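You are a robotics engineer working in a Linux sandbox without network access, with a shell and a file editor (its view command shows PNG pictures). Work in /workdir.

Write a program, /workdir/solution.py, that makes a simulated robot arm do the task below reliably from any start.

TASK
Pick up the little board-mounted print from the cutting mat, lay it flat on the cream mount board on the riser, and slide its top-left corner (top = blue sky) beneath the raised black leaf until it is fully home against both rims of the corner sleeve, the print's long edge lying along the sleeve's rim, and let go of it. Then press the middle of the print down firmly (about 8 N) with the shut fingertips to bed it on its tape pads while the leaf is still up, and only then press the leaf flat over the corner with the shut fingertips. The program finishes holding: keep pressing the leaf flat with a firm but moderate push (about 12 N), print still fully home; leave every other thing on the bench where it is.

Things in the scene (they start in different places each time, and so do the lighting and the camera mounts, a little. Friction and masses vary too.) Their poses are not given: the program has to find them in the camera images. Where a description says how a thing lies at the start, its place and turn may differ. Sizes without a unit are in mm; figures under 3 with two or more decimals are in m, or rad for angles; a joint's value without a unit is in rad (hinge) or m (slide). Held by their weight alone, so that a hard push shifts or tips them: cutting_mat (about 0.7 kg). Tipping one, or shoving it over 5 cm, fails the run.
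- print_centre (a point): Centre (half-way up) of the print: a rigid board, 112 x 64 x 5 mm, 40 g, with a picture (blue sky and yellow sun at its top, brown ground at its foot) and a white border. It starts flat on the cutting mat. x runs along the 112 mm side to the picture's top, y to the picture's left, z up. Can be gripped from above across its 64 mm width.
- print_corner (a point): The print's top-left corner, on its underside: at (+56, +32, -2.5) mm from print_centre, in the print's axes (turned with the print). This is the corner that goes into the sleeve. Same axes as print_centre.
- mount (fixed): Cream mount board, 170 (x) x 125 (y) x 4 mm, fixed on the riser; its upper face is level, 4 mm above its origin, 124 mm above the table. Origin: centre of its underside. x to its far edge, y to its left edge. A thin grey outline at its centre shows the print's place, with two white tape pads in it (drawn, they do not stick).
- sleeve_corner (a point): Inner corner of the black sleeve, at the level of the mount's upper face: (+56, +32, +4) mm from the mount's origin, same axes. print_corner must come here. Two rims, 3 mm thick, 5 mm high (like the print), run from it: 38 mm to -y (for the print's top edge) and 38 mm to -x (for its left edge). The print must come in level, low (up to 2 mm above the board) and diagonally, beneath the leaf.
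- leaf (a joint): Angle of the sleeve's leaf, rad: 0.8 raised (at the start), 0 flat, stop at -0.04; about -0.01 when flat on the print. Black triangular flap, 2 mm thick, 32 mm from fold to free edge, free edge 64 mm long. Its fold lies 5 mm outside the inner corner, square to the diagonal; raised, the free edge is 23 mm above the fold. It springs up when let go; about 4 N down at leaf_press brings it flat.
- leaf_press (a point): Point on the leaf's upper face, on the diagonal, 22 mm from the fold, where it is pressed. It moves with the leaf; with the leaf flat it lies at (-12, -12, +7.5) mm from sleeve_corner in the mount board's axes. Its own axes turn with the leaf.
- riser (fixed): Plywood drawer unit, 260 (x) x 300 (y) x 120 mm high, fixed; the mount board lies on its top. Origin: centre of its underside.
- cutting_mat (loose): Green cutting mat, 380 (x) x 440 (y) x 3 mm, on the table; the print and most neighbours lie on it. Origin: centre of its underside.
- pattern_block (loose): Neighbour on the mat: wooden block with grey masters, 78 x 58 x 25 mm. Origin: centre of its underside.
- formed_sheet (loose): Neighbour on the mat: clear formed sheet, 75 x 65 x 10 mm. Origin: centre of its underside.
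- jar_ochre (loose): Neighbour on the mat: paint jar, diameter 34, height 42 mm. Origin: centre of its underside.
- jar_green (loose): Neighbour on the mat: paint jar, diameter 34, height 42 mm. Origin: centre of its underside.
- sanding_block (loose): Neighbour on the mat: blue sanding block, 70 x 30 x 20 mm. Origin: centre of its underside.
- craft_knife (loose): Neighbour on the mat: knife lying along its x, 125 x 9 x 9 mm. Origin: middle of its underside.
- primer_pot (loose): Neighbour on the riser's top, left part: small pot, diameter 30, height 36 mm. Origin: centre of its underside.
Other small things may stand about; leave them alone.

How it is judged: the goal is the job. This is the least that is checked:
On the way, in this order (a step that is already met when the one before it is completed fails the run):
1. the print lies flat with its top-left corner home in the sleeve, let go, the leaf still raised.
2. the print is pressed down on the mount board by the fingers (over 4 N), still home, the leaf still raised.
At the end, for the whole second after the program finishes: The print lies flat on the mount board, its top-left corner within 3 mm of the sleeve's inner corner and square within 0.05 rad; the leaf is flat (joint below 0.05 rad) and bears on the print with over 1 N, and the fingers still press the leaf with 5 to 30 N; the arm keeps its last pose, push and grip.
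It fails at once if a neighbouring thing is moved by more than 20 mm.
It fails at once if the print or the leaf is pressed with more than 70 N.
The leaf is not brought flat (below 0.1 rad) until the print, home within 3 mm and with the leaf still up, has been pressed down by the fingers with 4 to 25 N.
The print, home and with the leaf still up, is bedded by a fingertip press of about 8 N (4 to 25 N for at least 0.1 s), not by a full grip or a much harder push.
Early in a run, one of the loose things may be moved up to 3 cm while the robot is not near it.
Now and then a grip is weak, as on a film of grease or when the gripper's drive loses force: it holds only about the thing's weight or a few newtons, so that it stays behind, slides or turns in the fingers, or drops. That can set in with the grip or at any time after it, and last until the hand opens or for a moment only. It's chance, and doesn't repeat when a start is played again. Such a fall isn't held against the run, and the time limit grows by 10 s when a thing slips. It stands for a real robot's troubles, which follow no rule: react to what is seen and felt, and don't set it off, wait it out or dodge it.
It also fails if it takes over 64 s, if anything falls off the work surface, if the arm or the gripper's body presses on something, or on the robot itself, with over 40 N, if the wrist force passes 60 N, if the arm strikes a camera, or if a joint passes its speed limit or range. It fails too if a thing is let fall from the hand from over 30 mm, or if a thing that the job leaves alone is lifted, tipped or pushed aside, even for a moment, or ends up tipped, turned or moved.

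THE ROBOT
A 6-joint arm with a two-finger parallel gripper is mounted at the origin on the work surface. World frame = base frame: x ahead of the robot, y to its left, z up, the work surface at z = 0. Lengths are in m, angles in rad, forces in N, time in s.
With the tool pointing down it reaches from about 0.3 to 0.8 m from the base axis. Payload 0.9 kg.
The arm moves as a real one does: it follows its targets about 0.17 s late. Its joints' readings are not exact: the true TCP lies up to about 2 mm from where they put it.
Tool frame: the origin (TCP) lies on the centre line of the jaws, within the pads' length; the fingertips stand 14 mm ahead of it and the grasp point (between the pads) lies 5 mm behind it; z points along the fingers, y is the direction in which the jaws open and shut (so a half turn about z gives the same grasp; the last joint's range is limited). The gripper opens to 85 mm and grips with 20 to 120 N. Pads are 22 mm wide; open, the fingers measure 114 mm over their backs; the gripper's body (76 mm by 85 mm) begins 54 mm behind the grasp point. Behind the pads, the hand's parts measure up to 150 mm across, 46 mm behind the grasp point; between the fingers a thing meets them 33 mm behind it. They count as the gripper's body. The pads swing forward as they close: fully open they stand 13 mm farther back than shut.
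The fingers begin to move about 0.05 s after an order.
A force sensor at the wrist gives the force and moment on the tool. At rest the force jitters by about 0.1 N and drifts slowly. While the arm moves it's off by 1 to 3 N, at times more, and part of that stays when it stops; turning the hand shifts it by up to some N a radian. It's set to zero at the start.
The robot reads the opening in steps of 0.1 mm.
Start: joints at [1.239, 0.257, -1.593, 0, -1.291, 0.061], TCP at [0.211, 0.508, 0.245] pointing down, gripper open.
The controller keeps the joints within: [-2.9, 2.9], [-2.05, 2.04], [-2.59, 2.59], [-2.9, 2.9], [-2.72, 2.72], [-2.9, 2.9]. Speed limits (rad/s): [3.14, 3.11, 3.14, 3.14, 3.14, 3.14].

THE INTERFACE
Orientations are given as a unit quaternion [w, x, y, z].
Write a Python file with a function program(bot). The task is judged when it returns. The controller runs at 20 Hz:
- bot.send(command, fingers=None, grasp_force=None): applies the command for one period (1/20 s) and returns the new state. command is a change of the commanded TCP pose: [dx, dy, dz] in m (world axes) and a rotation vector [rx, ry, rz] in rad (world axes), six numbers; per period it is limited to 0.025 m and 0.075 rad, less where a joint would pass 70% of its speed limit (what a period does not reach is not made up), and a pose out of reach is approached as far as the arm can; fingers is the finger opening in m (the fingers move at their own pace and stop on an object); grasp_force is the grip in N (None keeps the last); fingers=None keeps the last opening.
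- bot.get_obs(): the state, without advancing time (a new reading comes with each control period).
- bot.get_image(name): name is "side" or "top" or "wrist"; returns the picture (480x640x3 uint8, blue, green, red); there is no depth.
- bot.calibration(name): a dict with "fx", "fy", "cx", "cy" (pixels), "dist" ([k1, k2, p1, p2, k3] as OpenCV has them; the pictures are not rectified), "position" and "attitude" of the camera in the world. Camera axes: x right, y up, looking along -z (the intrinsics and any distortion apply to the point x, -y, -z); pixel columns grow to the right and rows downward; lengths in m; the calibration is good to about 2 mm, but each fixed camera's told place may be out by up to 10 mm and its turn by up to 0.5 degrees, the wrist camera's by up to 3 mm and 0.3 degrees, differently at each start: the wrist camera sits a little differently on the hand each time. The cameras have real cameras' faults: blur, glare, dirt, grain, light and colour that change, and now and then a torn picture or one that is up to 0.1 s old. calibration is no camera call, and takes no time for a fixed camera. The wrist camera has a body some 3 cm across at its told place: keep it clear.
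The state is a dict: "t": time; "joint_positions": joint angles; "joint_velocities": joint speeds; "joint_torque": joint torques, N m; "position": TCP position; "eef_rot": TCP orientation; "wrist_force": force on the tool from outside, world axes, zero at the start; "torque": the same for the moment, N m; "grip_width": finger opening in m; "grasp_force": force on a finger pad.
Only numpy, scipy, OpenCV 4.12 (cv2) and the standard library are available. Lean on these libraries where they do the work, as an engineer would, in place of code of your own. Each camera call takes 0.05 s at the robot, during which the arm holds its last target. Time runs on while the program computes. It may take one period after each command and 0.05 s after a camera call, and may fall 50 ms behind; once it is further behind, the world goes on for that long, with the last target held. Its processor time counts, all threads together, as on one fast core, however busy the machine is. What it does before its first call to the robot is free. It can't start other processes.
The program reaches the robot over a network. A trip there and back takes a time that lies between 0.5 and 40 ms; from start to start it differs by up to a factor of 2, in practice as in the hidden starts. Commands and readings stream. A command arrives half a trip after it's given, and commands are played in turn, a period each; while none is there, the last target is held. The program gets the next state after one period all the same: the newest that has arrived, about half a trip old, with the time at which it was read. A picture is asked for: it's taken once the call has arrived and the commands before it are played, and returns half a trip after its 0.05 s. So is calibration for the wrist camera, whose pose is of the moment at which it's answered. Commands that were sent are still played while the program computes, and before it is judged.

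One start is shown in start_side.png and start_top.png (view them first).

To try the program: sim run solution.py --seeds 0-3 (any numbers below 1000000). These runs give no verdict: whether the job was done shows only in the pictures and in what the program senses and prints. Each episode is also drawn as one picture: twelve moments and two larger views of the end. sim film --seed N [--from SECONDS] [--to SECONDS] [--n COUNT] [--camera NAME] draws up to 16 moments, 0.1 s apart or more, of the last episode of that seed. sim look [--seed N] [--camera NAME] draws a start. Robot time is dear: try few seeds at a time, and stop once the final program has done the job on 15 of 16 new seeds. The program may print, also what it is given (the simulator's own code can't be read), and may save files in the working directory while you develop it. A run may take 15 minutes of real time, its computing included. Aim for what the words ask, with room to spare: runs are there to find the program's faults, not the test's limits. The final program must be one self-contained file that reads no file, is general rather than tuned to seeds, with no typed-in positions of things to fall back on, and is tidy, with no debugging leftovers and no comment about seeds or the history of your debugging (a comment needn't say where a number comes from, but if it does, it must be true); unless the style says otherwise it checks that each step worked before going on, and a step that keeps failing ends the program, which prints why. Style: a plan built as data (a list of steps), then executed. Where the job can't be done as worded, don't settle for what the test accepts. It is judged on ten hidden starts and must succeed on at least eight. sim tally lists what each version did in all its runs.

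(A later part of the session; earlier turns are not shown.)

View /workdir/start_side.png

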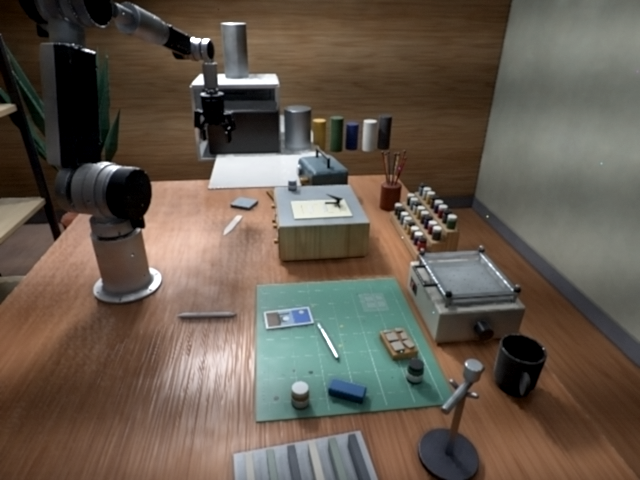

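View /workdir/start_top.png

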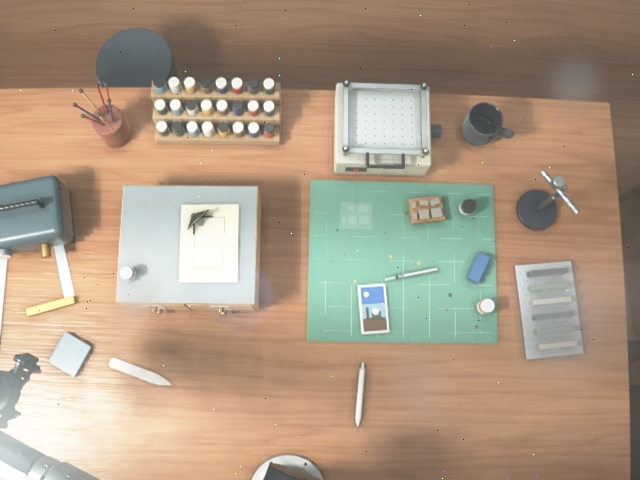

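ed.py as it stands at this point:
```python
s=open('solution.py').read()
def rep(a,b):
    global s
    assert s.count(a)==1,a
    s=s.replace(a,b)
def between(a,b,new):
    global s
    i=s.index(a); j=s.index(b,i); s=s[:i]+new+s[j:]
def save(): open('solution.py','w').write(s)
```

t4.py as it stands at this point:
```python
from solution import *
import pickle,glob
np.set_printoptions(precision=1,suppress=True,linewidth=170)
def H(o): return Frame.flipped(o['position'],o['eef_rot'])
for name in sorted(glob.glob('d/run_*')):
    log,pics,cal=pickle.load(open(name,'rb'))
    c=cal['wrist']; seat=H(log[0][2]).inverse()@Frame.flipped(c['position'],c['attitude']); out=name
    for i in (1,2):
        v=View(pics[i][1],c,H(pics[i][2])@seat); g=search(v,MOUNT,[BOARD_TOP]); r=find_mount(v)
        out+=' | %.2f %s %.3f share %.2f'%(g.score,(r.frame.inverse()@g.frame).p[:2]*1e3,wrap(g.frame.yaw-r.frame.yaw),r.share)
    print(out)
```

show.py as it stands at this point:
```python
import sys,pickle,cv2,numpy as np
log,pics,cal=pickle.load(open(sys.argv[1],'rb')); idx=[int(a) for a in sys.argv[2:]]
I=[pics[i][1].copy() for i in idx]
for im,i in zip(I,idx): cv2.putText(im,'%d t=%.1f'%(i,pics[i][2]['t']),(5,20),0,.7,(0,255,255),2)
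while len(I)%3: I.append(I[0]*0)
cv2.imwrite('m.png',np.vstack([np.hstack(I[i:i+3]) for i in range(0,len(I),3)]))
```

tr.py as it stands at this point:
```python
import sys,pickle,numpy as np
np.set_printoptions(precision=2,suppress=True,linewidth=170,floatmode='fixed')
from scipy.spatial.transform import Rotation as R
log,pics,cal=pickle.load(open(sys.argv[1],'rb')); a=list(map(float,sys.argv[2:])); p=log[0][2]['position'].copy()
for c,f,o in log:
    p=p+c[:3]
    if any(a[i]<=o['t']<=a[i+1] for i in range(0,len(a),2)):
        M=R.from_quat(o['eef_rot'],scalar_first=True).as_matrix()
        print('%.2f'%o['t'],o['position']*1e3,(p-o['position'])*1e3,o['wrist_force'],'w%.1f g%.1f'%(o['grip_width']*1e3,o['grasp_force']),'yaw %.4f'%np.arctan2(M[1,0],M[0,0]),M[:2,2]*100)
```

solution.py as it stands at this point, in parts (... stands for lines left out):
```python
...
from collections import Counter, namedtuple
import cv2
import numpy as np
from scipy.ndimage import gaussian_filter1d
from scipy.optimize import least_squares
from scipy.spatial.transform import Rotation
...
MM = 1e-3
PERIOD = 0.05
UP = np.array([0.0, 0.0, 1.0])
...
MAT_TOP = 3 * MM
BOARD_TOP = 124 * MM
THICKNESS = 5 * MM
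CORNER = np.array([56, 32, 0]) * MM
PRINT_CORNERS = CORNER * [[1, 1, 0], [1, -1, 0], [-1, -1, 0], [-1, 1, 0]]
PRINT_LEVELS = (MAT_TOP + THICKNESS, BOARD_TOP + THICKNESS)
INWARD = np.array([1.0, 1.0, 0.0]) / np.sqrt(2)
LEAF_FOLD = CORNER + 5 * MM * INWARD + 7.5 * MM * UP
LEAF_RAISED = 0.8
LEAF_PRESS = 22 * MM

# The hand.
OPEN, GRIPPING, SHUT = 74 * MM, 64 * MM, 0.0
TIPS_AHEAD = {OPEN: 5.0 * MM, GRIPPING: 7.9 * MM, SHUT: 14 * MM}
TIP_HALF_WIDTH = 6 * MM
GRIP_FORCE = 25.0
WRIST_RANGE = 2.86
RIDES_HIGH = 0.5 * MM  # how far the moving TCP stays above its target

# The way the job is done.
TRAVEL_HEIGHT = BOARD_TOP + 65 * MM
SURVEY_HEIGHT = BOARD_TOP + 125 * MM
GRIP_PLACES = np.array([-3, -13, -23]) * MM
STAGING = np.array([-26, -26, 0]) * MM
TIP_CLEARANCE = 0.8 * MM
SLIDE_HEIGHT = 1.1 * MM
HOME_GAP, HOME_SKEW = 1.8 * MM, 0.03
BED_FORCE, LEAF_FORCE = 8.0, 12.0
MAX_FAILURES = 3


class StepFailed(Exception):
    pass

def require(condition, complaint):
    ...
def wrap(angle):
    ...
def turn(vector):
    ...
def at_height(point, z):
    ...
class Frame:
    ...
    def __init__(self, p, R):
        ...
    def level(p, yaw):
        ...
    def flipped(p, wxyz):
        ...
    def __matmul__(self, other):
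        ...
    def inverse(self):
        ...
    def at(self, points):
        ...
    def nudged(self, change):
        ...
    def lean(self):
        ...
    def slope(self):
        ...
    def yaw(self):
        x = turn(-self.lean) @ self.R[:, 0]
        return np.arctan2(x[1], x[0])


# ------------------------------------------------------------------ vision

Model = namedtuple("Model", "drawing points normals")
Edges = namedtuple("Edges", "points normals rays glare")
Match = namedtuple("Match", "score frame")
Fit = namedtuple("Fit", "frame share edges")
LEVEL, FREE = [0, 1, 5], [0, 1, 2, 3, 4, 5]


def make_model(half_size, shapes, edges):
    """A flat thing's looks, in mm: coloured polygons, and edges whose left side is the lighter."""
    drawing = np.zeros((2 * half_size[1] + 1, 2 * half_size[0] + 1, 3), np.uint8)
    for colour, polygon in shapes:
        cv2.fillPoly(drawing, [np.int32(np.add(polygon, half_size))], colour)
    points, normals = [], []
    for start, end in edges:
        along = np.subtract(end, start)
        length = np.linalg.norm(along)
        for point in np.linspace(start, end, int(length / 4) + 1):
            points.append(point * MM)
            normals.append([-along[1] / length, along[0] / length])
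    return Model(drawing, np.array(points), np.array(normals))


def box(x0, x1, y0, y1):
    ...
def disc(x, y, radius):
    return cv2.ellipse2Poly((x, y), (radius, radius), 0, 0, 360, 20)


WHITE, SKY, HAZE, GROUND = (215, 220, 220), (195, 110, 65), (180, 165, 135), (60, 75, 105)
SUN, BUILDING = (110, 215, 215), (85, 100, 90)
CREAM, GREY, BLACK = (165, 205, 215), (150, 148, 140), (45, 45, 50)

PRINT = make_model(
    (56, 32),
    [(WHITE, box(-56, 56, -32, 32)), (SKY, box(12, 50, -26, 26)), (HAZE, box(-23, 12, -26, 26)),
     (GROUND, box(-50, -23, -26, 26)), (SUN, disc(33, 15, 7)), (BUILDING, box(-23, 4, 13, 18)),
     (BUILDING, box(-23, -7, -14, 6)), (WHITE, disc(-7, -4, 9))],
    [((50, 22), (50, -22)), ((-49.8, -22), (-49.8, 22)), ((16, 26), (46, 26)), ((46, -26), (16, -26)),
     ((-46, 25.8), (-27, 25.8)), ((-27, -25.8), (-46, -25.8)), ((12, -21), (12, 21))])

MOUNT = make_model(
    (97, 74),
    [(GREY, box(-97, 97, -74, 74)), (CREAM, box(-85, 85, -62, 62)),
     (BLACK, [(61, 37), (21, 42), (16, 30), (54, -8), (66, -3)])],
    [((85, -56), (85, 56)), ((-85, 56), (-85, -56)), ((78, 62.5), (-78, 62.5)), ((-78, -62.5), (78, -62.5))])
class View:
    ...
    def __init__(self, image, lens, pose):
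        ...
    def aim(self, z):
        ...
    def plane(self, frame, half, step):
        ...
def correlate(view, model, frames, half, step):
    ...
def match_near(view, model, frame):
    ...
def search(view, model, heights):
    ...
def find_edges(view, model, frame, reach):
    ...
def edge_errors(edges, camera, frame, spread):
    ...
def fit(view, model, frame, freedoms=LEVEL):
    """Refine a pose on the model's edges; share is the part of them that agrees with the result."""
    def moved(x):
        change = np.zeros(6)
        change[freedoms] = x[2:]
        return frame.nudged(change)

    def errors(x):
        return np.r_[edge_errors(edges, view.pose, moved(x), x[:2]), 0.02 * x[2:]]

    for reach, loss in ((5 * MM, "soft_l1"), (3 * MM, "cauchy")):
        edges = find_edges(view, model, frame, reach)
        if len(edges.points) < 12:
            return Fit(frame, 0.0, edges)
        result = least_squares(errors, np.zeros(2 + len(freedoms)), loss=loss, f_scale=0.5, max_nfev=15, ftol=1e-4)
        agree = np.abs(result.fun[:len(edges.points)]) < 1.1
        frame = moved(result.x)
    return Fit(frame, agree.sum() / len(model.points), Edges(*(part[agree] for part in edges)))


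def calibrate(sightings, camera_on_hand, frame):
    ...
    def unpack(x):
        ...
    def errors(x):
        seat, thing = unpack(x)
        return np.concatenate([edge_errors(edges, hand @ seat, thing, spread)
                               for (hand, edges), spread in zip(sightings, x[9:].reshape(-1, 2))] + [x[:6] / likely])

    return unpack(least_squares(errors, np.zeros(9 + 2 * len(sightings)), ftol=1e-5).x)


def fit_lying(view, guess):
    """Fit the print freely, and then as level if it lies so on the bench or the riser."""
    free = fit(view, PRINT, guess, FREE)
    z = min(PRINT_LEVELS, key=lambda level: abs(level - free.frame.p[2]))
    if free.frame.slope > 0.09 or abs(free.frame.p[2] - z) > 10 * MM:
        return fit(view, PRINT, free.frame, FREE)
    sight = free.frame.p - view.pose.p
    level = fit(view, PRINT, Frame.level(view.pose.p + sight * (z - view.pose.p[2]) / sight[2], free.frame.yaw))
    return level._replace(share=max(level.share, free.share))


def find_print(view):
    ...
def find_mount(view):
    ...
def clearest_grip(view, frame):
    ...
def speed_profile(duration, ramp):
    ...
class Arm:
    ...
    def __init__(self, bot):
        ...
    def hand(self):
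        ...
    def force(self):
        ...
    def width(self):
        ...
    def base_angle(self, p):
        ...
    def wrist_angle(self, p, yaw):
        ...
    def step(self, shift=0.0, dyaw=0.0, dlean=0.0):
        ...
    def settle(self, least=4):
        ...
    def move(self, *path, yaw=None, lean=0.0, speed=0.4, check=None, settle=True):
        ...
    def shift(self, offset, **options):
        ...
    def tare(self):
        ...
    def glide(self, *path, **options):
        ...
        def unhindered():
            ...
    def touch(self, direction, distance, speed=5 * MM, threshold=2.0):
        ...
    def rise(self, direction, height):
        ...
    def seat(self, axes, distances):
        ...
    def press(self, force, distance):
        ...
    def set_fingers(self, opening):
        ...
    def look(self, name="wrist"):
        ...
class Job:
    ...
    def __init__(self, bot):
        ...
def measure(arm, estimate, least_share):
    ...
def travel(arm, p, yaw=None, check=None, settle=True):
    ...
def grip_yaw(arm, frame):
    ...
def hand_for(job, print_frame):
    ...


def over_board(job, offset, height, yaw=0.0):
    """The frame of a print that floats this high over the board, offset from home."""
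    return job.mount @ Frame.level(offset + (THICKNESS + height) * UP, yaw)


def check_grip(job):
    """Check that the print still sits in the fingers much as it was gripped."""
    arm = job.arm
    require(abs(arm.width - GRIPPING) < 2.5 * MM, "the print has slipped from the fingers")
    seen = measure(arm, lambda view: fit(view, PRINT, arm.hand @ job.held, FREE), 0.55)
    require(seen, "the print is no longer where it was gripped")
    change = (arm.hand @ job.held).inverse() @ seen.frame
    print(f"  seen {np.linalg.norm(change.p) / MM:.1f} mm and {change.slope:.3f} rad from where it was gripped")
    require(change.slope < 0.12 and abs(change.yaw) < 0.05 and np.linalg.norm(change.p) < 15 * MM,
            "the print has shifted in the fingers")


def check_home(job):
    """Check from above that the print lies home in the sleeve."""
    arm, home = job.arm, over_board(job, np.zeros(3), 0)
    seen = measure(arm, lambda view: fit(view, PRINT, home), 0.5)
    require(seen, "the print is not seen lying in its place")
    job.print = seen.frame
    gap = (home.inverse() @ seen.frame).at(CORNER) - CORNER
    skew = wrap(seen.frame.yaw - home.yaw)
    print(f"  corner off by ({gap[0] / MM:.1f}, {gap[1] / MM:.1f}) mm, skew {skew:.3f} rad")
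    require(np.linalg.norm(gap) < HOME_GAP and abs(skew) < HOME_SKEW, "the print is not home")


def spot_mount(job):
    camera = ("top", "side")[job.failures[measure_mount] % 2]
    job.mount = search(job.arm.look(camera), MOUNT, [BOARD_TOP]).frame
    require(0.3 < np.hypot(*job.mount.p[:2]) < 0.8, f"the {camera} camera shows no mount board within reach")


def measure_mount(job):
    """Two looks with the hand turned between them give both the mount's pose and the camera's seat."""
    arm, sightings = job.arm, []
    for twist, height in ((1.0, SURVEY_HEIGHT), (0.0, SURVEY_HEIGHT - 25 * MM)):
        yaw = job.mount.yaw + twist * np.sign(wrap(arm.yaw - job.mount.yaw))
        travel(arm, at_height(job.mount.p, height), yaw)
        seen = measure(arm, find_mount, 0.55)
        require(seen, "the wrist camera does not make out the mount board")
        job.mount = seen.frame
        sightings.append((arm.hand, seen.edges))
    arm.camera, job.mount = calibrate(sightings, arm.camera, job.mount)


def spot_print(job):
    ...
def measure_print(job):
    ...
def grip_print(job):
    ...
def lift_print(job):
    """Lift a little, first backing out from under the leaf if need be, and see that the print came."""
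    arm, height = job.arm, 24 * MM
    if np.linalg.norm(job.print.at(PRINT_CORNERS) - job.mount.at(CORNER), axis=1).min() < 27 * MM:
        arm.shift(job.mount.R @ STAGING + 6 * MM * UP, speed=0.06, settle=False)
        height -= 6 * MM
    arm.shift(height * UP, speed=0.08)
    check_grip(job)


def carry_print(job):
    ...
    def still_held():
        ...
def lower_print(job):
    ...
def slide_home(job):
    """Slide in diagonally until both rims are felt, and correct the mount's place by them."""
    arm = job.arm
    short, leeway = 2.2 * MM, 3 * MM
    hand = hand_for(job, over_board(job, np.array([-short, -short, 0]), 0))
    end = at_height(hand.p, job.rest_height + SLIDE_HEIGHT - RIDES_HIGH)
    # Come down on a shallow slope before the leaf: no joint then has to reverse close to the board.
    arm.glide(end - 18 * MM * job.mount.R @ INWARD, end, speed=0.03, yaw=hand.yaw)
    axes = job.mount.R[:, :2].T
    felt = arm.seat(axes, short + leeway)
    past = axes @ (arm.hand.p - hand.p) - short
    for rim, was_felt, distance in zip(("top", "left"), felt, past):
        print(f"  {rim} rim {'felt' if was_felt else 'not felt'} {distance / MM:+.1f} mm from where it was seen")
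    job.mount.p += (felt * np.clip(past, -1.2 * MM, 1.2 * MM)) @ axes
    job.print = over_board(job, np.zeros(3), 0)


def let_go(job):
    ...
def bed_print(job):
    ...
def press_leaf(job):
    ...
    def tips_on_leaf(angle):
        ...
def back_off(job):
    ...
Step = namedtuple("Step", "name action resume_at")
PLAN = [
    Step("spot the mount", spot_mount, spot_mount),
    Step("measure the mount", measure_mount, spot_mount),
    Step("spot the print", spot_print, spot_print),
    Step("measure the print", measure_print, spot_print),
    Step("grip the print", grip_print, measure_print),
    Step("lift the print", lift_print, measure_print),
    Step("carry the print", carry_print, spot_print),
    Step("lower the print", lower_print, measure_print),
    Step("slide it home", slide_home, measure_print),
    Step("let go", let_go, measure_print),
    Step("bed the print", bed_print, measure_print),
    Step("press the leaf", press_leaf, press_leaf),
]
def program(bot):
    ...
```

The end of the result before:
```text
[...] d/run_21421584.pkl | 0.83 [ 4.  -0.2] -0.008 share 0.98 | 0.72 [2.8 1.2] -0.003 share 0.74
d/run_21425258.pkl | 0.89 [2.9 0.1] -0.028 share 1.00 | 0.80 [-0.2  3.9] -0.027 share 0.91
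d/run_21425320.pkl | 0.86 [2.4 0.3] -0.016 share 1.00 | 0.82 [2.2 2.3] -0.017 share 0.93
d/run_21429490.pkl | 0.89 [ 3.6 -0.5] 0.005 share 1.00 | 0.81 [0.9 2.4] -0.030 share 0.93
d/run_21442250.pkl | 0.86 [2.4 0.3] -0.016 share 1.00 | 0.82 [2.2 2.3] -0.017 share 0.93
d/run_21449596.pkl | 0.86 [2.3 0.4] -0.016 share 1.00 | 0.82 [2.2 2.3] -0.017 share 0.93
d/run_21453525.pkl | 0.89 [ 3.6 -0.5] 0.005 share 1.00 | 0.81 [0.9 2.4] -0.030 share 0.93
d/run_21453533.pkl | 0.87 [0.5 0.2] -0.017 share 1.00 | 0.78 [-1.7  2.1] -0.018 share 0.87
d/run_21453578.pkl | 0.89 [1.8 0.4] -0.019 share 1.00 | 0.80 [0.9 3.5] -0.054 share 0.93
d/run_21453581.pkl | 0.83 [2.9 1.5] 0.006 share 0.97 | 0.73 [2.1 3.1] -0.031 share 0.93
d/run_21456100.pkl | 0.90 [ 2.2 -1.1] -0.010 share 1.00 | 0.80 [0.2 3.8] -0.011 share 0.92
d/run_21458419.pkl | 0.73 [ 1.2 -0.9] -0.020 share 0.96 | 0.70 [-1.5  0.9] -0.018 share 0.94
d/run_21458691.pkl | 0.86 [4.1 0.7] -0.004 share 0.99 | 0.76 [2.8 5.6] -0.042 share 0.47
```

```bash
cd /workdir; python3 - <<'E'
from ed import *
rep('"drawing points normals")','"drawing points normals reaches")')
rep('def make_model(half_size, shapes, edges):\n    """A flat thing\'s looks, in mm: coloured polygons, and edges whose left side is the lighter."""',
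'''def make_model(half_size, shapes, edges, reaches):
    """A flat thing's looks, in mm: coloured polygons, and edges whose left side is the lighter.

    reaches says how far from their expected places the edges are sought in each pass of a fit.
    """''')
rep('np.array(points), np.array(normals))','np.array(points), np.array(normals), np.array(reaches) * MM)')
rep('((12, -21), (12, 21))])','((12, -21), (12, 21))],\n    (5, 3))')
rep('((-78, -62.5), (78, -62.5))])','((-78, -62.5), (78, -62.5))],\n    (11, 5, 3))')
rep('''    for reach, loss in ((5 * MM, "soft_l1"), (3 * MM, "cauchy")):
''','''    for reach in model.reaches:
        loss = "cauchy" if reach == model.reaches[-1] else "soft_l1"
''')
rep('''    past = axes @ (arm.hand.p - hand.p) - short
''','''    past = axes @ (arm.hand.p - hand.p) - short - FINGER_GIVE
''')
rep('GRIP_FORCE = 25.0\n','GRIP_FORCE = 25.0\nFINGER_GIVE = 0.5 * MM  # how far the fingers yield when they push the print against a rim\n')
save()
s=open('rec.txt').read()
s=s.replace('''            o=bot.send(c,f,g);''','''            if DROP and not hasattr(s,'t0') and s.log:
                q=s.log[-1][2]
                if q['grasp_force']>10 and eval(DROP,dict(x=q['position'][0],y=q['position'][1],z=q['position'][2],t=q['t'])): s.t0=q['t']; print('      INJECTED DROP',q['t'],q['position'])
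            if hasattr(s,'t0') and s.log[-1][2]['t']<s.t0+.17: f=.07
            o=bot.send(c,f,g);''')
open('rec.txt','w').write(s)
E
cat > go.sh <<'E'
(cat solution.py; echo "VERB=${2:-0}"; echo "DROP='$3'"; cat rec.txt) > dev.py; sim run dev.py --seeds $1
E
python3 t4.py | cut -c1-120 | tail -8; sh go.sh 35 0; sh go.sh 8 0 'z>.15'; sh go.sh 9 0 'y>.02'; sh go.sh 10 0 'y>.13'
```

```text
d/run_21449596.pkl | 0.86 [2.3 0.4] -0.016 share 1.00 | 0.82 [2.2 2.3] -0.017 share 0.93
d/run_21453525.pkl | 0.89 [ 3.6 -0.5] 0.005 share 1.00 | 0.81 [0.9 2.4] -0.030 share 0.93
d/run_21453533.pkl | 0.87 [0.5 0.2] -0.017 share 1.00 | 0.78 [-1.7  2.1] -0.018 share 0.88
d/run_21453578.pkl | 0.89 [1.8 0.4] -0.019 share 1.00 | 0.80 [0.8 3.5] -0.054 share 0.93
d/run_21453581.pkl | 0.83 [2.9 1.5] 0.006 share 0.96 | 0.73 [2.1 3.1] -0.031 share 0.91
d/run_21456100.pkl | 0.90 [ 2.2 -1.1] -0.010 share 1.00 | 0.80 [0.2 3.8] -0.011 share 0.93
d/run_21458419.pkl | 0.73 [ 1.2 -0.9] -0.020 share 0.96 | 0.70 [-1.5  0.9] -0.018 share 0.94
d/run_21458691.pkl | 0.86 [4.1 0.7] -0.004 share 0.99 | 0.76 [3.  5.5] -0.041 share 0.93
seed 35: ran (50.58 s, 0.84 s of it while the program computed)
  peaks (forces smoothed over 0.04 s; joint_speed as a share of its limit): {'wrist_N': 13.04, 'joint_speed': 0.58}
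  printed:
     0.0 s  spot the mount
     0.1 s  measure the mount
          cal [1.06 0.37 0.24] [ 0.05 -0.11 -0.01] [526.92 170.73 124.  ] 0.472
     4.0 s  spot the print
     4.1 s  measure the print
     6.5 s  grip the print
          grip at -0.003
    11.6 s  lift the print
      seen 1.3 mm and 0.032 rad from where it was gripped
    12.4 s  carry the print
    15.8 s  lower the print
      seen 4.0 mm and 0.054 rad from where it was gripped
      failed: the wrist could only reach the print end for end
    19.5 s  measure the print
    22.6 s  grip the print
          grip at -0.003
    27.2 s  lift the print
      seen 1.1 mm and 0.025 rad from where it was gripped
    27.9 s  carry the print
    28.9 s  lower the print
      seen 1.5 mm and 0.025 rad from where it was gripped
    33.0 s  slide it home
      top rim not felt +3.3 mm from where it was seen
      left rim felt -0.5 mm from where it was seen
    37.0 s  let go
      corner off by (1.4, -0.8) mm, skew -0.016 rad
    38.2 s  bed the print
      pressed with 8.1 N
      corner off by (1.4, -0.8) mm, skew -0.018 rad
    43.8 s  press the leaf
      holding with 11.5 N, -0.4 mm from a flat leaf's height
    49.3 s  done: holding the leaf flat
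    d/run_21467273.pkl
seed 35 drawn, picture: /workdir/pics/film_21_35.png
1 run
seed 8: ran (48.42 s, 1.2 s of it while the program computed)
  peaks (forces smoothed over 0.04 s; joint_speed as a share of its limit): {'wrist_N': 13.54, 'joint_speed': 0.4}
  printed:
     0.0 s  spot the mount
     0.1 s  measure the mount
          cal [ 0.45 -0.25 -0.28] [-0.06  0.09  0.  ] [551.91 205.57 124.  ] 0.028
     4.3 s  spot the print
     4.5 s  measure the print
     7.3 s  grip the print
          grip at -0.003
    12.5 s  lift the print
      seen 2.7 mm and 0.028 rad from where it was gripped
    13.3 s  carry the print
          INJECTED DROP 14.0583 [ 0.45 -0.28  0.16]
      failed: the print has dropped
    15.8 s  spot the print
    17.0 s  measure the print
    19.0 s  grip the print
          grip at -0.003
    24.1 s  lift the print
      seen 4.5 mm and 0.032 rad from where it was gripped
    24.9 s  carry the print
    27.7 s  lower the print
      seen 1.5 mm and 0.024 rad from where it was gripped
    31.3 s  slide it home
      top rim felt +0.4 mm from where it was seen
      left rim felt +0.3 mm from where it was seen
    34.7 s  let go
      corner off by (0.2, -0.6) mm, skew -0.003 rad
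    36.1 s  bed the print
      pressed with 7.5 N
      corner off by (0.3, -0.5) mm, skew -0.003 rad
    41.8 s  press the leaf
      holding with 11.4 N, -0.4 mm from a flat leaf's height
    47.1 s  done: holding the leaf flat
    d/run_21470535.pkl
seed 8 drawn, picture: /workdir/pics/film_22_8.png
1 run
seed 9: stopped at 74.00 s: out of time (74.0 s, 1.98 s of it while the program computed)
  peaks (forces smoothed over 0.04 s; joint_speed as a share of its limit): {'wrist_N': 9.2, 'joint_speed': 0.39}
  printed:
     0.0 s  spot the mount
     0.1 s  measure the mount
      failed: the wrist camera does not make out the mount board
     4.0 s  spot the mount
     4.1 s  measure the mount
          cal [0.51 1.78 0.79] [ 0.1   0.15 -0.01] [566.93 190.56 124.  ] 0.409
     7.8 s  spot the print
     8.0 s  measure the print
    10.8 s  grip the print
          grip at -0.003
    15.8 s  lift the print
      seen 4.2 mm and 0.029 rad from where it was gripped
    16.6 s  carry the print
          INJECTED DROP 18.15 [0.54 0.03 0.19]
      failed: the print has dropped
    19.9 s  spot the print
    21.3 s  measure the print
    22.7 s  grip the print
          grip at -0.023
    27.4 s  lift the print
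      failed: the print has slipped from the fingers
    28.8 s  measure the print
    29.6 s  grip the print
          grip at -0.023
    34.4 s  lift the print
      seen 5.2 mm and 0.075 rad from where it was gripped
    35.2 s  carry the print
    36.6 s  lower the print
      seen 2.0 mm and 0.103 rad from where it was gripped
    39.8 s  slide it home
      top rim felt -0.9 mm from where it was seen
      left rim not felt +3.1 mm from where it was seen
    43.7 s  let go
      corner off by (0.5, 2.2) mm, skew -0.017 rad
      failed: the print is not home
    45.6 s  measure the print
    46.4 s  grip the print
          grip at -0.003
    51.0 s  lift the print
      seen 5.8 mm and 0.091 rad from where it was gripped
    52.5 s  carry the print
    53.2 s  lower the print
      seen 5.4 mm and 0.100 rad from where it was gripped
    56.9 s  slide it home
      top rim felt -0.9 mm from where it was seen
      left rim not felt +3.0 mm from where it was seen
    60.8 s  let go
      corner off by (1.1, 2.2) mm, skew -0.011 rad
      failed: the print is not home
    62.7 s  measure the print
    63.8 s  grip the print
          grip at -0.003
    68.0 s  lift the print
      seen 5.6 mm and 0.091 rad from where it was gripped
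    69.6 s  carry the print
    70.3 s  lower the print
      seen 5.4 mm and 0.101 rad from where it was gripped
    d/run_21476486.pkl
seed 9 drawn, picture: /workdir/pics/film_23_9.png
1 run
seed 10: ran (43.23 s, 0.82 s of it while the program computed)
  peaks (forces smoothed over 0.04 s; joint_speed as a share of its limit): {'wrist_N': 13.48, 'joint_speed': 0.5}
  printed:
     0.0 s  spot the mount
     0.1 s  measure the mount
          cal [ 0.61 -1.58  0.25] [-0.16  0.05  0.01] [550.48 166.13 124.  ] 0.105
     4.2 s  spot the print
     4.4 s  measure the print
     6.7 s  grip the print
          grip at -0.003
    11.8 s  lift the print
      seen 1.4 mm and 0.025 rad from where it was gripped
    12.6 s  carry the print
          INJECTED DROP 14.5333 [0.52 0.13 0.19]
    15.3 s  lower the print
      failed: the print has slipped from the fingers
    15.9 s  measure the print
    16.6 s  grip the print
          grip at -0.003
    21.1 s  lift the print
      seen 3.8 mm and 0.042 rad from where it was gripped
    21.9 s  carry the print
    22.6 s  lower the print
      seen 2.1 mm and 0.032 rad from where it was gripped
    26.1 s  slide it home
      top rim felt +0.2 mm from where it was seen
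      left rim felt -0.3 mm from where it was seen
    29.6 s  let go
      corner off by (0.3, -0.3) mm, skew -0.009 rad
    30.9 s  bed the print
      pressed with 7.9 N
      corner off by (0.4, -0.1) mm, skew -0.008 rad
    36.6 s  press the leaf
      holding with 11.7 N, -0.4 mm from a flat leaf's height
    41.9 s  done: holding the leaf flat
    d/run_21479495.pkl
seed 10 drawn, picture: /workdir/pics/film_24_10.png
1 run
```

```bash
cd /workdir; python3 show.py d/run_21476486.pkl 1 2 3 5 6 12 19 21 22; python3 tr.py d/run_21467273.pkl 34.3 37.2 | cut -c1-100 | awk 'NR%2';  python3 tr.py d/run_21476486.pkl 40.5 43.8 | cut -c1-100 | awk 'NR%3==0'
```

View /workdir/m.png

```text
34.31 [522.67 164.67 132.84] [ 0.42  2.57 -0.56] [-1.16  0.41 -0.41] w63.0 g26.7 yaw 0.4721 [0.25 0.
34.41 [523.09 166.57 132.76] [ 0.00  0.67 -0.48] [-0.89  0.41 -0.62] w63.0 g26.7 yaw 0.4723 [0.19 0.
34.51 [523.20 167.27 132.74] [-0.11 -0.03 -0.47] [-1.15  0.18 -0.46] w63.0 g26.7 yaw 0.4723 [0.15 0.
34.61 [523.24 167.41 132.82] [-0.15 -0.18 -0.55] [-1.07  0.08 -0.43] w63.0 g26.7 yaw 0.4721 [0.13 0.
34.71 [523.26 167.44 132.87] [-0.16 -0.20 -0.59] [-1.13  0.13 -0.47] w63.0 g26.7 yaw 0.4719 [0.13 0.
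34.81 [523.25 167.44 132.86] [-0.03  0.20 -0.59] [-1.12  0.11 -0.38] w63.0 g26.7 yaw 0.4719 [0.12 0.
34.91 [523.30 167.62 132.87] [ 0.05  0.43 -0.60] [-1.24  0.21 -0.46] w63.0 g26.7 yaw 0.4718 [0.12 0.
35.01 [523.40 167.97 132.85] [ 0.09  0.48 -0.58] [-1.21  0.13 -0.58] w63.0 g26.7 yaw 0.4719 [0.11 0.
35.11 [523.50 168.37 132.83] [ 0.12  0.48 -0.56] [-1.42  0.21 -0.51] w63.0 g26.7 yaw 0.4720 [0.10 0.
35.21 [523.62 168.78 132.82] [ 0.13  0.48 -0.55] [-1.24  0.11 -0.45] w63.0 g26.7 yaw 0.4720 [0.10 0.
35.31 [523.75 169.18 132.82] [ 0.13  0.48 -0.55] [-1.12  0.14 -0.53] w63.0 g26.7 yaw 0.4720 [0.10 0.
35.41 [523.86 169.58 132.82] [ 0.14  0.48 -0.55] [-1.16  0.17 -0.44] w63.0 g26.7 yaw 0.4720 [0.10 0.
35.51 [524.00 169.80 132.81] [ 0.14  0.67 -0.54] [-0.82 -1.54 -0.51] w63.0 g26.8 yaw 0.4714 [0.09 0.
35.61 [524.17 170.01 132.80] [ 0.17  0.73 -0.53] [-0.28 -3.24 -0.55] w63.0 g26.8 yaw 0.4713 [0.08 0.
35.71 [524.32 170.25 132.78] [ 0.28  0.63 -0.51] [-0.14 -4.21 -0.37] w63.0 g26.8 yaw 0.4711 [0.07 0.
35.81 [524.51 170.43 132.77] [ 0.37  0.58 -0.50] [-0.31 -5.08 -0.29] w63.0 g26.8 yaw 0.4712 [0.06 0.
35.91 [524.61 170.51 132.73] [ 0.53  0.64 -0.46] [-0.29 -5.69 -0.18] w63.0 g26.7 yaw 0.4711 [0.02 0.
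36.01 [524.92 170.64 132.75] [ 0.49  0.64 -0.48] [-0.21 -5.15 -0.35] w63.0 g26.6 yaw 0.4711 [0.03 0.
36.11 [525.21 170.76 132.76] [ 0.46  0.66 -0.49] [-0.35 -5.05 -0.10] w63.0 g26.7 yaw 0.4711 [0.03 0.
36.21 [525.48 170.87 132.74] [ 0.46  0.69 -0.47] [-0.35 -4.68 -0.33] w63.0 g26.7 yaw 0.4710 [0.03 0.
36.31 [525.74 171.06 132.76] [ 0.46  0.64 -0.48] [ 0.08 -5.50 -0.22] w63.0 g26.7 yaw 0.4711 [0.04 0.
36.41 [526.02 171.20 132.75] [ 0.45  0.63 -0.48] [-0.12 -5.40  0.06] w63.0 g26.7 yaw 0.4710 [0.04 0.
36.51 [526.29 171.33 132.75] [ 0.45  0.63 -0.48] [-0.11 -5.50 -0.08] w63.0 g26.7 yaw 0.4711 [0.04 0.
36.61 [526.57 171.47 132.77] [ 0.44  0.63 -0.49] [-0.32 -5.60 -0.16] w63.0 g26.7 yaw 0.4711 [0.04 0.
36.71 [526.84 171.60 132.77] [ 0.44  0.63 -0.50] [-0.21 -5.63  0.01] w63.0 g26.7 yaw 0.4711 [0.04 0.
36.81 [527.12 171.74 132.78] [ 0.29  0.57 -0.51] [-0.07 -5.34 -0.03] w63.0 g26.7 yaw 0.4711 [0.05 0.
36.91 [527.35 171.87 132.77] [ 0.06  0.44 -0.50] [-0.14 -5.49  0.08] w63.0 g26.7 yaw 0.4711 [0.05 0.
37.01 [527.46 171.92 132.77] [-0.05  0.39 -0.50] [-0.25 -5.14  0.17] w62.8 g27.5 yaw 0.4711 [0.05 0.
37.11 [527.43 172.41 132.82] [-0.02 -0.10 -0.55] [-1.29  0.25 -0.24] w72.2 g0.0 yaw 0.4718 [0.06 0.0
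40.63 [539.61 163.16 136.70] [ 1.78  4.83 -0.88] [-1.00 -2.24 -0.53] w62.5 g27.5 yaw 0.4092 [0.16 0.
40.78 [541.30 167.29 136.53] [ 1.74  4.89 -0.71] [-1.21 -1.82 -0.25] w62.5 g27.6 yaw 0.4092 [0.17 0.
40.93 [542.88 171.45 136.47] [ 1.81  4.91 -0.65] [-1.31 -2.15 -0.43] w62.5 g27.6 yaw 0.4092 [0.14 0.
41.08 [544.47 175.58 136.42] [ 1.05  2.87 -0.60] [-1.56 -1.94  0.09] w62.5 g27.6 yaw 0.4092 [0.13 0.
41.23 [545.39 178.13 136.29] [ 0.13  0.32 -0.47] [-1.32 -2.17  0.13] w62.5 g27.7 yaw 0.4095 [0.11 0.
41.38 [545.57 178.56 136.37] [-0.05 -0.11 -0.56] [-1.50 -2.08 -0.19] w62.5 g27.6 yaw 0.4092 [0.10 0.
41.53 [545.62 178.61 136.42] [-0.02  0.04 -0.60] [-1.54 -2.04 -0.26] w62.5 g27.6 yaw 0.4091 [0.11 0.
41.68 [545.73 178.80 136.42] [ 0.10  0.44 -0.60] [-1.51 -2.03 -0.22] w62.5 g27.6 yaw 0.4090 [0.11 0.
41.83 [545.93 179.35 136.40] [ 0.14  0.49 -0.58] [-1.35 -1.89 -0.21] w62.5 g27.6 yaw 0.4091 [0.11 0.
41.98 [546.14 179.93 136.37] [ 0.16  0.50 -0.55] [-1.58 -2.15 -0.05] w62.5 g27.6 yaw 0.4091 [0.10 0.
42.13 [546.35 180.52 136.37] [ 0.18  0.50 -0.55] [-2.02 -2.24 -0.04] w62.5 g27.6 yaw 0.4092 [0.10 0.
42.28 [546.24 180.93 136.24] [ 0.53  0.68 -0.42] [-2.79 -3.05  0.38] w62.5 g27.6 yaw 0.4091 [-0.00 -
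42.43 [546.13 181.32 136.08] [ 0.60  0.77 -0.26] [-4.35 -4.05  0.43] w62.5 g27.6 yaw 0.4090 [-0.10 -
42.58 [546.01 181.71 135.98] [ 0.54  0.78 -0.16] [-5.83 -4.96  0.66] w62.5 g27.6 yaw 0.4089 [-0.14 -
42.73 [545.85 182.12 135.98] [ 0.53  0.79 -0.16] [-5.81 -5.37  0.65] w62.5 g27.6 yaw 0.4088 [-0.15 -
42.88 [545.71 182.47 135.98] [ 0.48  0.86 -0.16] [-5.87 -5.82  0.76] w62.5 g27.4 yaw 0.4087 [-0.16 -
43.03 [545.53 182.92 135.98] [ 0.49  0.81 -0.16] [-5.81 -5.58  0.85] w62.5 g27.3 yaw 0.4087 [-0.17 -
43.18 [545.35 183.33 135.98] [ 0.48  0.82 -0.16] [-5.98 -5.65  0.72] w62.5 g27.3 yaw 0.4087 [-0.18 -
43.33 [545.19 183.74 135.98] [ 0.47  0.82 -0.16] [-6.16 -5.39  0.63] w62.5 g27.3 yaw 0.4087 [-0.19 -
43.48 [545.03 184.14 135.98] [ 0.45  0.83 -0.16] [-6.32 -5.89  0.71] w62.5 g27.3 yaw 0.4086 [-0.19 -
43.63 [544.88 184.47 135.97] [ 0.60  0.50 -0.15] [-6.31 -6.30  0.80] w62.5 g27.2 yaw 0.4085 [-0.20 -
43.78 [545.01 184.69 136.04] [ 0.46  0.28 -0.22] [-1.01 -1.78 -0.11] w64.8 g0.0 yaw 0.4086 [-0.16 -0
```

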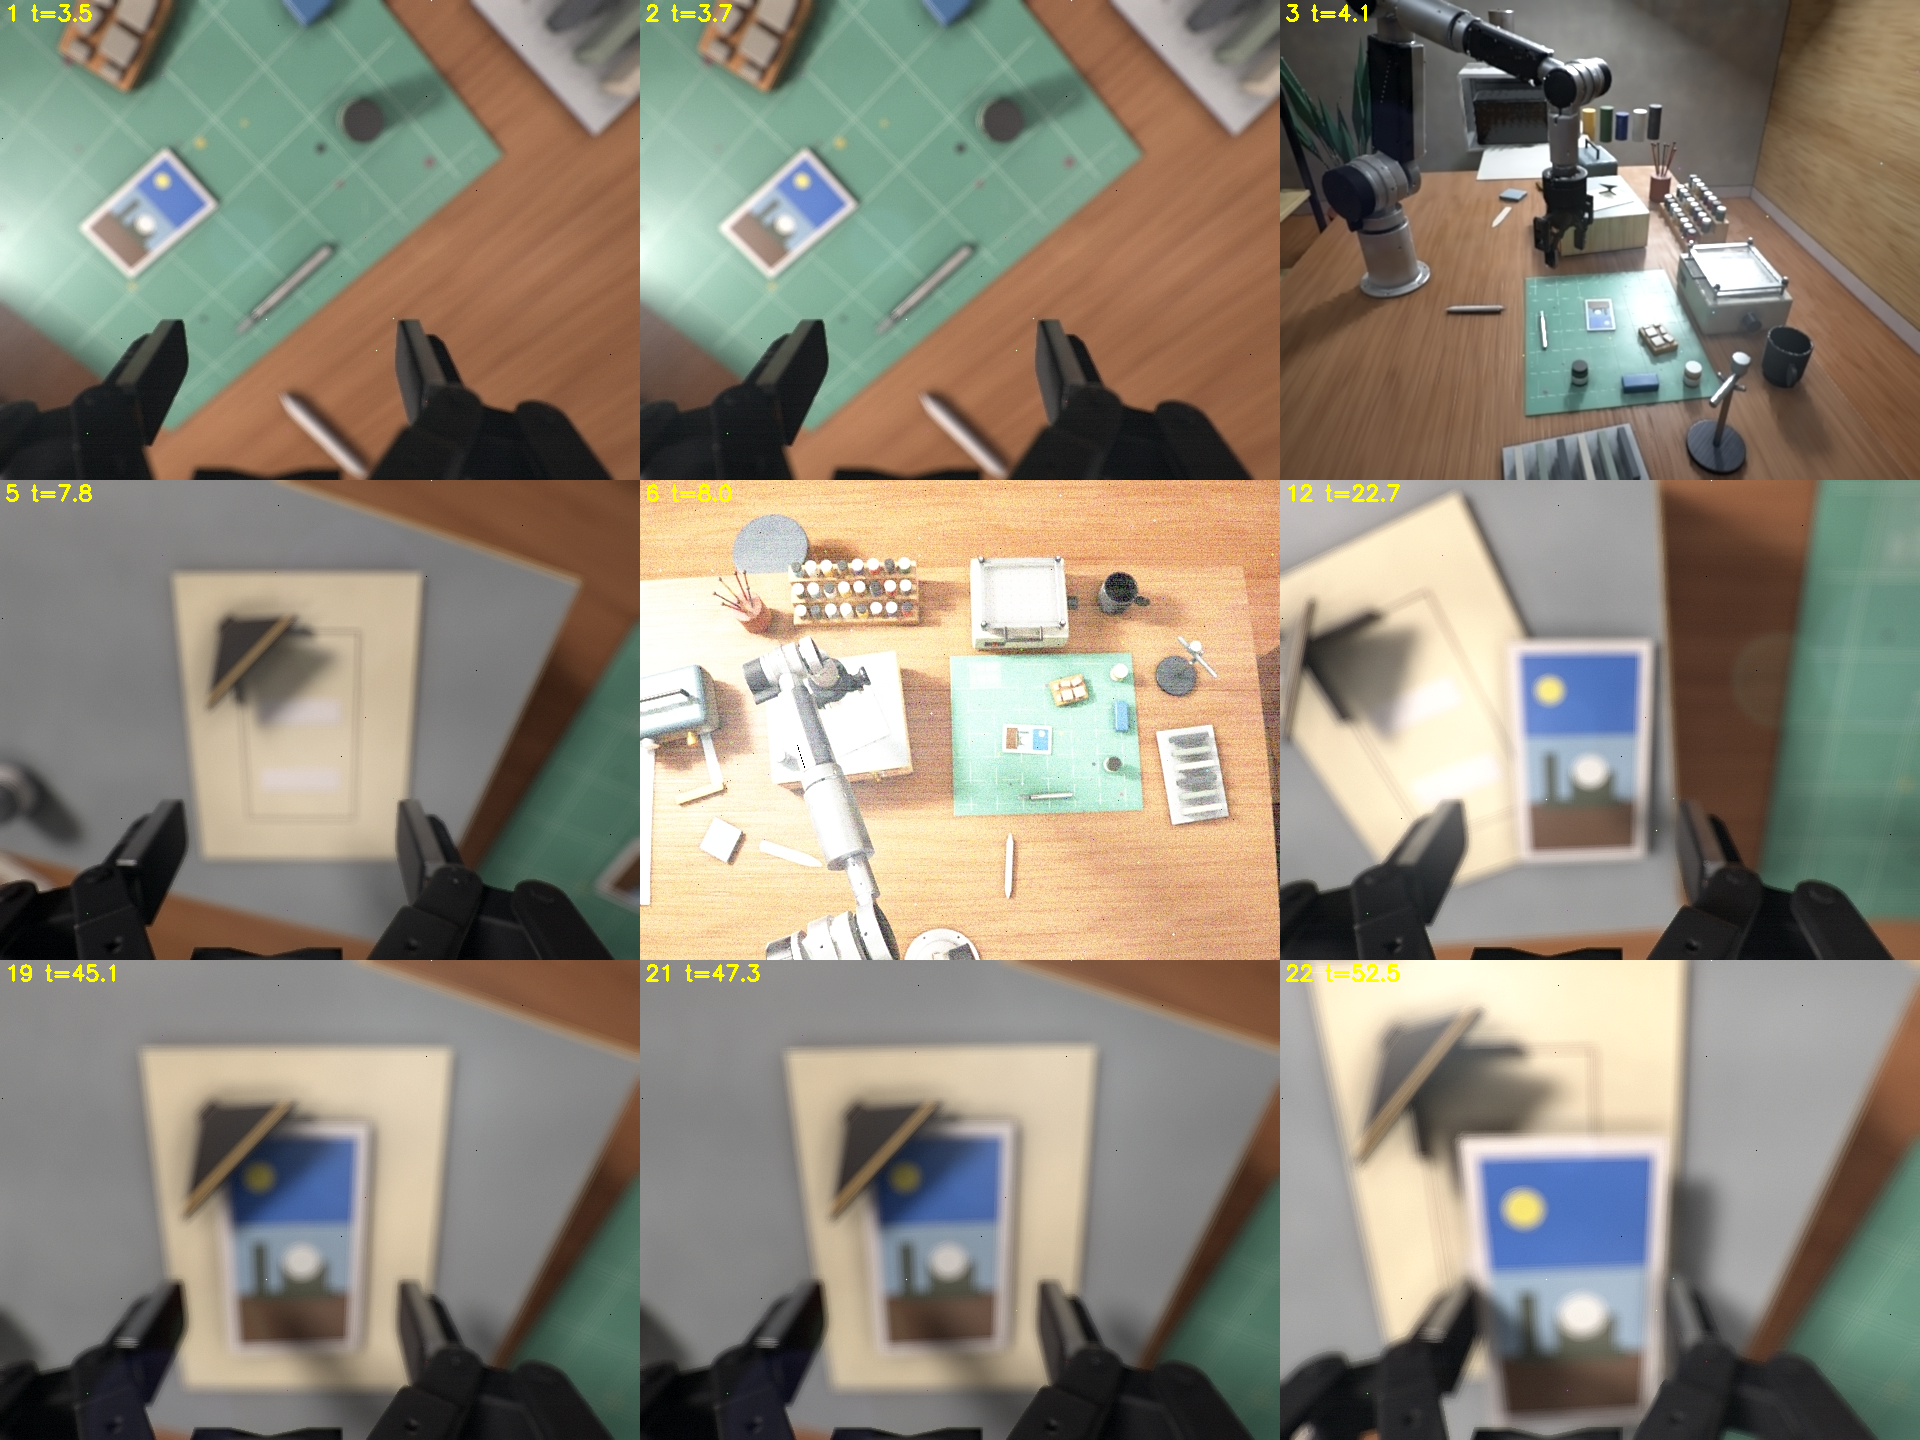

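```bash
cd /workdir; cat > t5.py <<'E'
from solution import *
import pickle,glob
np.set_printoptions(precision=1,suppress=True,linewidth=200)
def H(o): return Frame.flipped(o['position'],o['eef_rot'])
for name in sorted(glob.glob('d/run_*'))[1:]:
    log,pics,cal=pickle.load(open(name,'rb'))
    c=cal['wrist']; seat=H(log[0][2]).inverse()@Frame.flipped(c['position'],c['attitude']); A=[];B=[]
    for n,im,o in pics[4:]:
        if n!='wrist': continue
        h=H(o); v=View(im,c,h@seat)
        if o['grasp_force']>10:
            g=max((match_near(v,PRINT,h@Frame.level([0,0,-.0036],y)) for y in (0,np.pi)),key=lambda m:m.score); L=A
        elif h.p[2]<.185: g=search(v,PRINT,[.008 if h.p[2]<.1 else .129]); L=B
        else: continue
        r=fit(v,PRINT,g.frame,FREE); L.append('%d/%d'%(r.frame.R[2,1]*1e3,r.frame.R[2,0]*1e3))
    sc=[search(View(im,cal[n],Frame.flipped(cal[n]['position'],cal[n]['attitude'])),MOUNT,[BOARD_TOP]).score for n,im,o in pics[:5] if n=='side' or o['t']<1]
    print(name[6:14],np.array(sc)*100,'held',*A,' lying',*B)
E
python3 t5.py
```

```text
21373531 [83.7] held 6/20 5/19 7/35 9/30 7/29 9/30 8/31 10/30 8/30 7/31 8/32  lying 1/3 8/27 8/29 6/36 -415/26
21395552 [81.] held 29/16 23/19 8/16 8/7 4/18 11/20 6/16 8/12 2/18 7/14 6/15 9/11  lying 12/12 3/21 10/23 5/20 6/20 1/22
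21399911 [82.1] held 27/-12 13/-13 -14/-42 1/31 17/34 12/34 12/25  lying 0/-44 8/34 -1/17 13/16
21421584 [81.] held 25/23 9/14 1/11  lying 7/9 3/15 5/20
21425258 [80.6] held 2/16 4/25 4/22  lying -1/2 4/10 4/9
21425320 [83.9] held -9/8 -4/20 -4/19  lying -3/8 7/12 5/18
21429490 [79.5] held 0/12 -1/17 -4/16 2/11 -5/21 -5/16  lying -1/7 -1/5 -44/-114 -3/16 204/361 8/11 9/12 13/14 11/14 10/7 11/14 12/11
21442250 [83.9] held -13/11 -2/21 -4/25 -14/20 -8/21 -8/25 -15/21 -8/23 -7/24  lying 0/11 7/20 7/18
21449596 [83.9] held 2/5 -6/24 -1/18  lying 1/11 1/13 5/12
21453525 [79.5] held 2/24 3/15 0/17  lying 3/11 14/13 11/9
21453533 [82.6] held 0/23 0/25 0/23  lying 4/8 1/0 4/-2
21453578 [82.3] held -15/21 -2/22 4/27  lying -3/4 0/-5 2/-6
21453581 [78.2] held -9/30 20/25 7/21  lying -4/16 15/5 21/19
21456100 [66.4] held -8/41 -6/23 -8/19  lying -9/6 -3/8 -2/0
21458419 [80.] held -1/16 1/24 3/17  lying 5/32 -14/10 -13/15
21458691 [58.8 64.8] held 6/40 -10/49 -12/46  lying 11/41 19/31 19/34
21467273 [82.1] held -1/-31 -18/-49 7/23 9/24 18/27  lying -6/-54 7/24 4/12 5/15
21470535 [78.5] held -9/27 -9/32 -9/24 -13/20  lying -6/9 0/12 0/13 0/14
21476486 [60.7 51.3] held 5/30 71/22 102/-2 95/0 88/22 96/23 95/23 89/22 97/23  lying 2/11 66/1 63/14 68/33 72/31 68/32 74/27
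21479495 [81.9] held 2/26 13/41 4/33 3/36  lying 4/10 12/29 14/5 12/4
```

```bash
cd /workdir; python3 - <<'E'
from ed import *
rep('''def fit_lying(view, guess):''','''def looks_level(frame):
    """Whether a freely fitted print is level as far as one picture can tell (roll shows better than pitch)."""
    return abs(frame.R[2, 1]) < 0.045 and abs(frame.R[2, 0]) < 0.09


def fit_lying(view, guess):''')
rep('if free.frame.slope > 0.09 or abs(free','if not looks_level(free.frame) or abs(free')
between('def check_grip','def measure_mount','''def check_grip(job):
    """Check that the print still sits in the fingers much as it was gripped. Returns its frame as seen."""
    arm = job.arm
    require(abs(arm.width - GRIPPING) < 2.5 * MM, "the print has slipped from the fingers")
    seen = measure(arm, lambda view: fit(view, PRINT, arm.hand @ job.held, FREE), 0.55)
    require(seen, "the print is no longer where it was gripped")
    change = (arm.hand @ job.held).inverse() @ seen.frame
    require(change.slope < 0.2 and abs(change.yaw) < 0.06 and np.linalg.norm(change.p) < 15 * MM,
            "the print has shifted in the fingers")
    return seen.frame


def check_home(job):
    """Check from above that the print lies home in the sleeve."""
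    arm, home = job.arm, over_board(job, np.zeros(3), 0)
    seen = measure(arm, lambda view: fit_lying(view, home), 0.5)
    require(seen, "the print is not seen in its place")
    job.print = seen.frame
    require(seen.frame.slope < 0.01, "the print does not lie flat")
    gap = ((home.inverse() @ seen.frame).at(CORNER) - CORNER)[:2]
    skew = wrap(seen.frame.yaw - home.yaw)
    print(f"  corner off by ({gap[0] / MM:+.1f}, {gap[1] / MM:+.1f}) mm, skew {skew:+.3f} rad")
    require(np.linalg.norm(np.minimum(gap, 0)) < HOME_GAP and gap.max() < HOME_EXCESS and abs(skew) < HOME_SKEW,
            "the print is not home")


def spot_mount(job):
    """Each new try uses another camera, as glare can hide the board from one of them."""
    arm = job.arm
    camera = ("top", "side", "wrist")[(job.failures[spot_mount] + job.failures[measure_mount]) % 3]
    if camera == "wrist":
        travel(arm, OVERVIEW, 0.0)
    job.mount = search(arm.look(camera), MOUNT, [BOARD_TOP]).frame
    require(REACH[0] < np.hypot(*job.mount.p[:2]) < REACH[1], f"the {camera} camera shows no mount board in reach")


''')
rep('HOME_GAP, HOME_SKEW = 1.8 * MM, 0.03','HOME_GAP, HOME_EXCESS, HOME_SKEW = 1.6 * MM, 2.2 * MM, 0.03')
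rep('WRIST_RANGE = 2.86\n','WRIST_RANGE = 2.86\nREACH = (0.3, 0.8)\n')
rep('GRIP_PLACES =','OVERVIEW = np.array([np.mean(REACH), 0.0, 0.45])\nGRIP_PLACES =')
rep('''    check_grip(job)
    arm.glide(hand_for(job, job.print).p + 3 * MM * UP, speed=0.05)
    arm.tare()
    arm.press(9.0, 10 * MM)
''','''    require(looks_level(check_grip(job)), "the print sits aslant in the fingers")
    resting = hand_for(job, job.print).p
    arm.glide(resting + 3 * MM * UP, speed=0.05)
    arm.tare()
    arm.press(LAY_FORCE, 10 * MM)
    require(arm.hand.p[2] < resting[2] + 2.3 * MM, "the print does not come down flat on the board")
''')
rep('BED_FORCE, LEAF_FORCE = 8.0, 12.0','LAY_FORCE, BED_FORCE, LEAF_FORCE = 9.0, 8.0, 12.0')
save()
E
sh go.sh 9 0 'y>.02'; sh go.sh 12 0 'y>-.05'; sh go.sh 13 0 'y>-.01'
sed 's/("top", "side", "wrist")/("wrist", "side", "wrist")/' solution.py > dev2.py; sim run dev2.py --seeds 18
```

```text
seed 9: ran (58.67 s, 1.67 s of it while the program computed)
  peaks (forces smoothed over 0.04 s; joint_speed as a share of its limit): {'wrist_N': 16.91, 'joint_speed': 0.4}
  printed:
     0.0 s  spot the mount
     0.1 s  measure the mount
      failed: the wrist camera does not make out the mount board
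     4.0 s  spot the mount
     4.1 s  measure the mount
          cal [0.51 1.78 0.79] [ 0.1   0.15 -0.01] [566.93 190.56 124.  ] 0.409
     7.8 s  spot the print
     8.0 s  measure the print
    10.8 s  grip the print
          grip at -0.003
    15.8 s  lift the print
    16.7 s  carry the print
          INJECTED DROP 18.2083 [0.54 0.03 0.19]
      failed: the print has dropped
    20.0 s  spot the print
    21.3 s  measure the print
    22.8 s  grip the print
          grip at -0.023
      failed: the fingers did not close on the print
    30.4 s  measure the print
    31.4 s  grip the print
          grip at -0.003
    35.9 s  lift the print
    36.7 s  carry the print
    37.9 s  lower the print
    41.6 s  slide it home
      top rim felt -0.7 mm from where it was seen
      left rim felt +0.1 mm from where it was seen
    44.6 s  let go
      corner off by (+0.6, -0.0) mm, skew -0.002 rad
    45.9 s  bed the print
      pressed with 7.6 N
      corner off by (+0.8, -0.1) mm, skew -0.006 rad
    51.6 s  press the leaf
      holding with 11.4 N, -0.4 mm from a flat leaf's height
    57.3 s  done: holding the leaf flat
    d/run_21493915.pkl
seed 9 drawn, picture: /workdir/pics/film_25_9.png
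1 run
seed 12: stopped at 19.56 s: the force at the wrist passed 60 N (19.56 s, 1.2 s of it while the program computed)
  peaks (forces smoothed over 0.04 s; joint_speed as a share of its limit): {'wrist_N': 74.67, 'joint_speed': 0.56}
  printed:
     0.0 s  spot the mount
     0.1 s  measure the mount
          cal [-1.6  -0.16 -1.46] [-0.13  0.06  0.01] [516.81 198.64 124.  ] -0.394
     4.1 s  spot the print
     4.3 s  measure the print
     7.1 s  grip the print
          grip at -0.003
    12.3 s  lift the print
    13.1 s  carry the print
          INJECTED DROP 14.45 [ 0.5  -0.04  0.19]
      failed: the print has dropped
    15.9 s  spot the print
    17.1 s  measure the print
    18.9 s  grip the print
    d/run_21495903.pkl
seed 12 drawn, picture: /workdir/pics/film_26_12.png
1 run
seed 13: ran (38.93 s, 6.72 s of it while the program computed)
  peaks (forces smoothed over 0.04 s; joint_speed as a share of its limit): {'wrist_N': 6.3, 'joint_speed': 0.4}
  printed:
     0.0 s  spot the mount
     0.1 s  measure the mount
          cal [-0.61  1.94 -0.73] [ 0.01  0.11 -0.02] [533.78 213.65 124.  ] -0.440
     4.2 s  spot the print
     4.3 s  measure the print
     6.8 s  grip the print
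          grip at -0.003
    11.9 s  lift the print
    12.7 s  carry the print
          INJECTED DROP 14.1333 [ 0.51 -0.01  0.19]
      failed: the print has dropped
    15.7 s  spot the print
      failed: the print is nowhere to be seen face up
    23.0 s  spot the print
      failed: the print is nowhere to be seen face up
    30.4 s  spot the print
      failed: the print is nowhere to be seen face up
    Giving up: 'spot the print' has failed 3 times, last because the print is nowhere to be seen face up.
    d/run_21500028.pkl
seed 13 drawn, picture: /workdir/pics/film_27_13.png
1 run
seed 18: ran (39.12 s, 0.65 s of it while the program computed)
  peaks (forces smoothed over 0.04 s; joint_speed as a share of its limit): {'wrist_N': 13.11, 'joint_speed': 0.41}
  printed:
     0.0 s  spot the mount
     2.8 s  measure the mount
     6.4 s  spot the print
     6.6 s  measure the print
     9.7 s  grip the print
    14.7 s  lift the print
    15.5 s  carry the print
    18.9 s  lower the print
    22.5 s  slide it home
      top rim felt -0.4 mm from where it was seen
      left rim felt -0.1 mm from where it was seen
    25.6 s  let go
      corner off by (+0.8, -0.3) mm, skew -0.002 rad
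    27.0 s  bed the print
      pressed with 7.8 N
      corner off by (+0.8, -0.2) mm, skew -0.002 rad
    32.5 s  press the leaf
      holding with 11.7 N, -0.4 mm from a flat leaf's height
    37.8 s  done: holding the leaf flat
seed 18 drawn, picture: /workdir/pics/film_28_18.png
1 run
```

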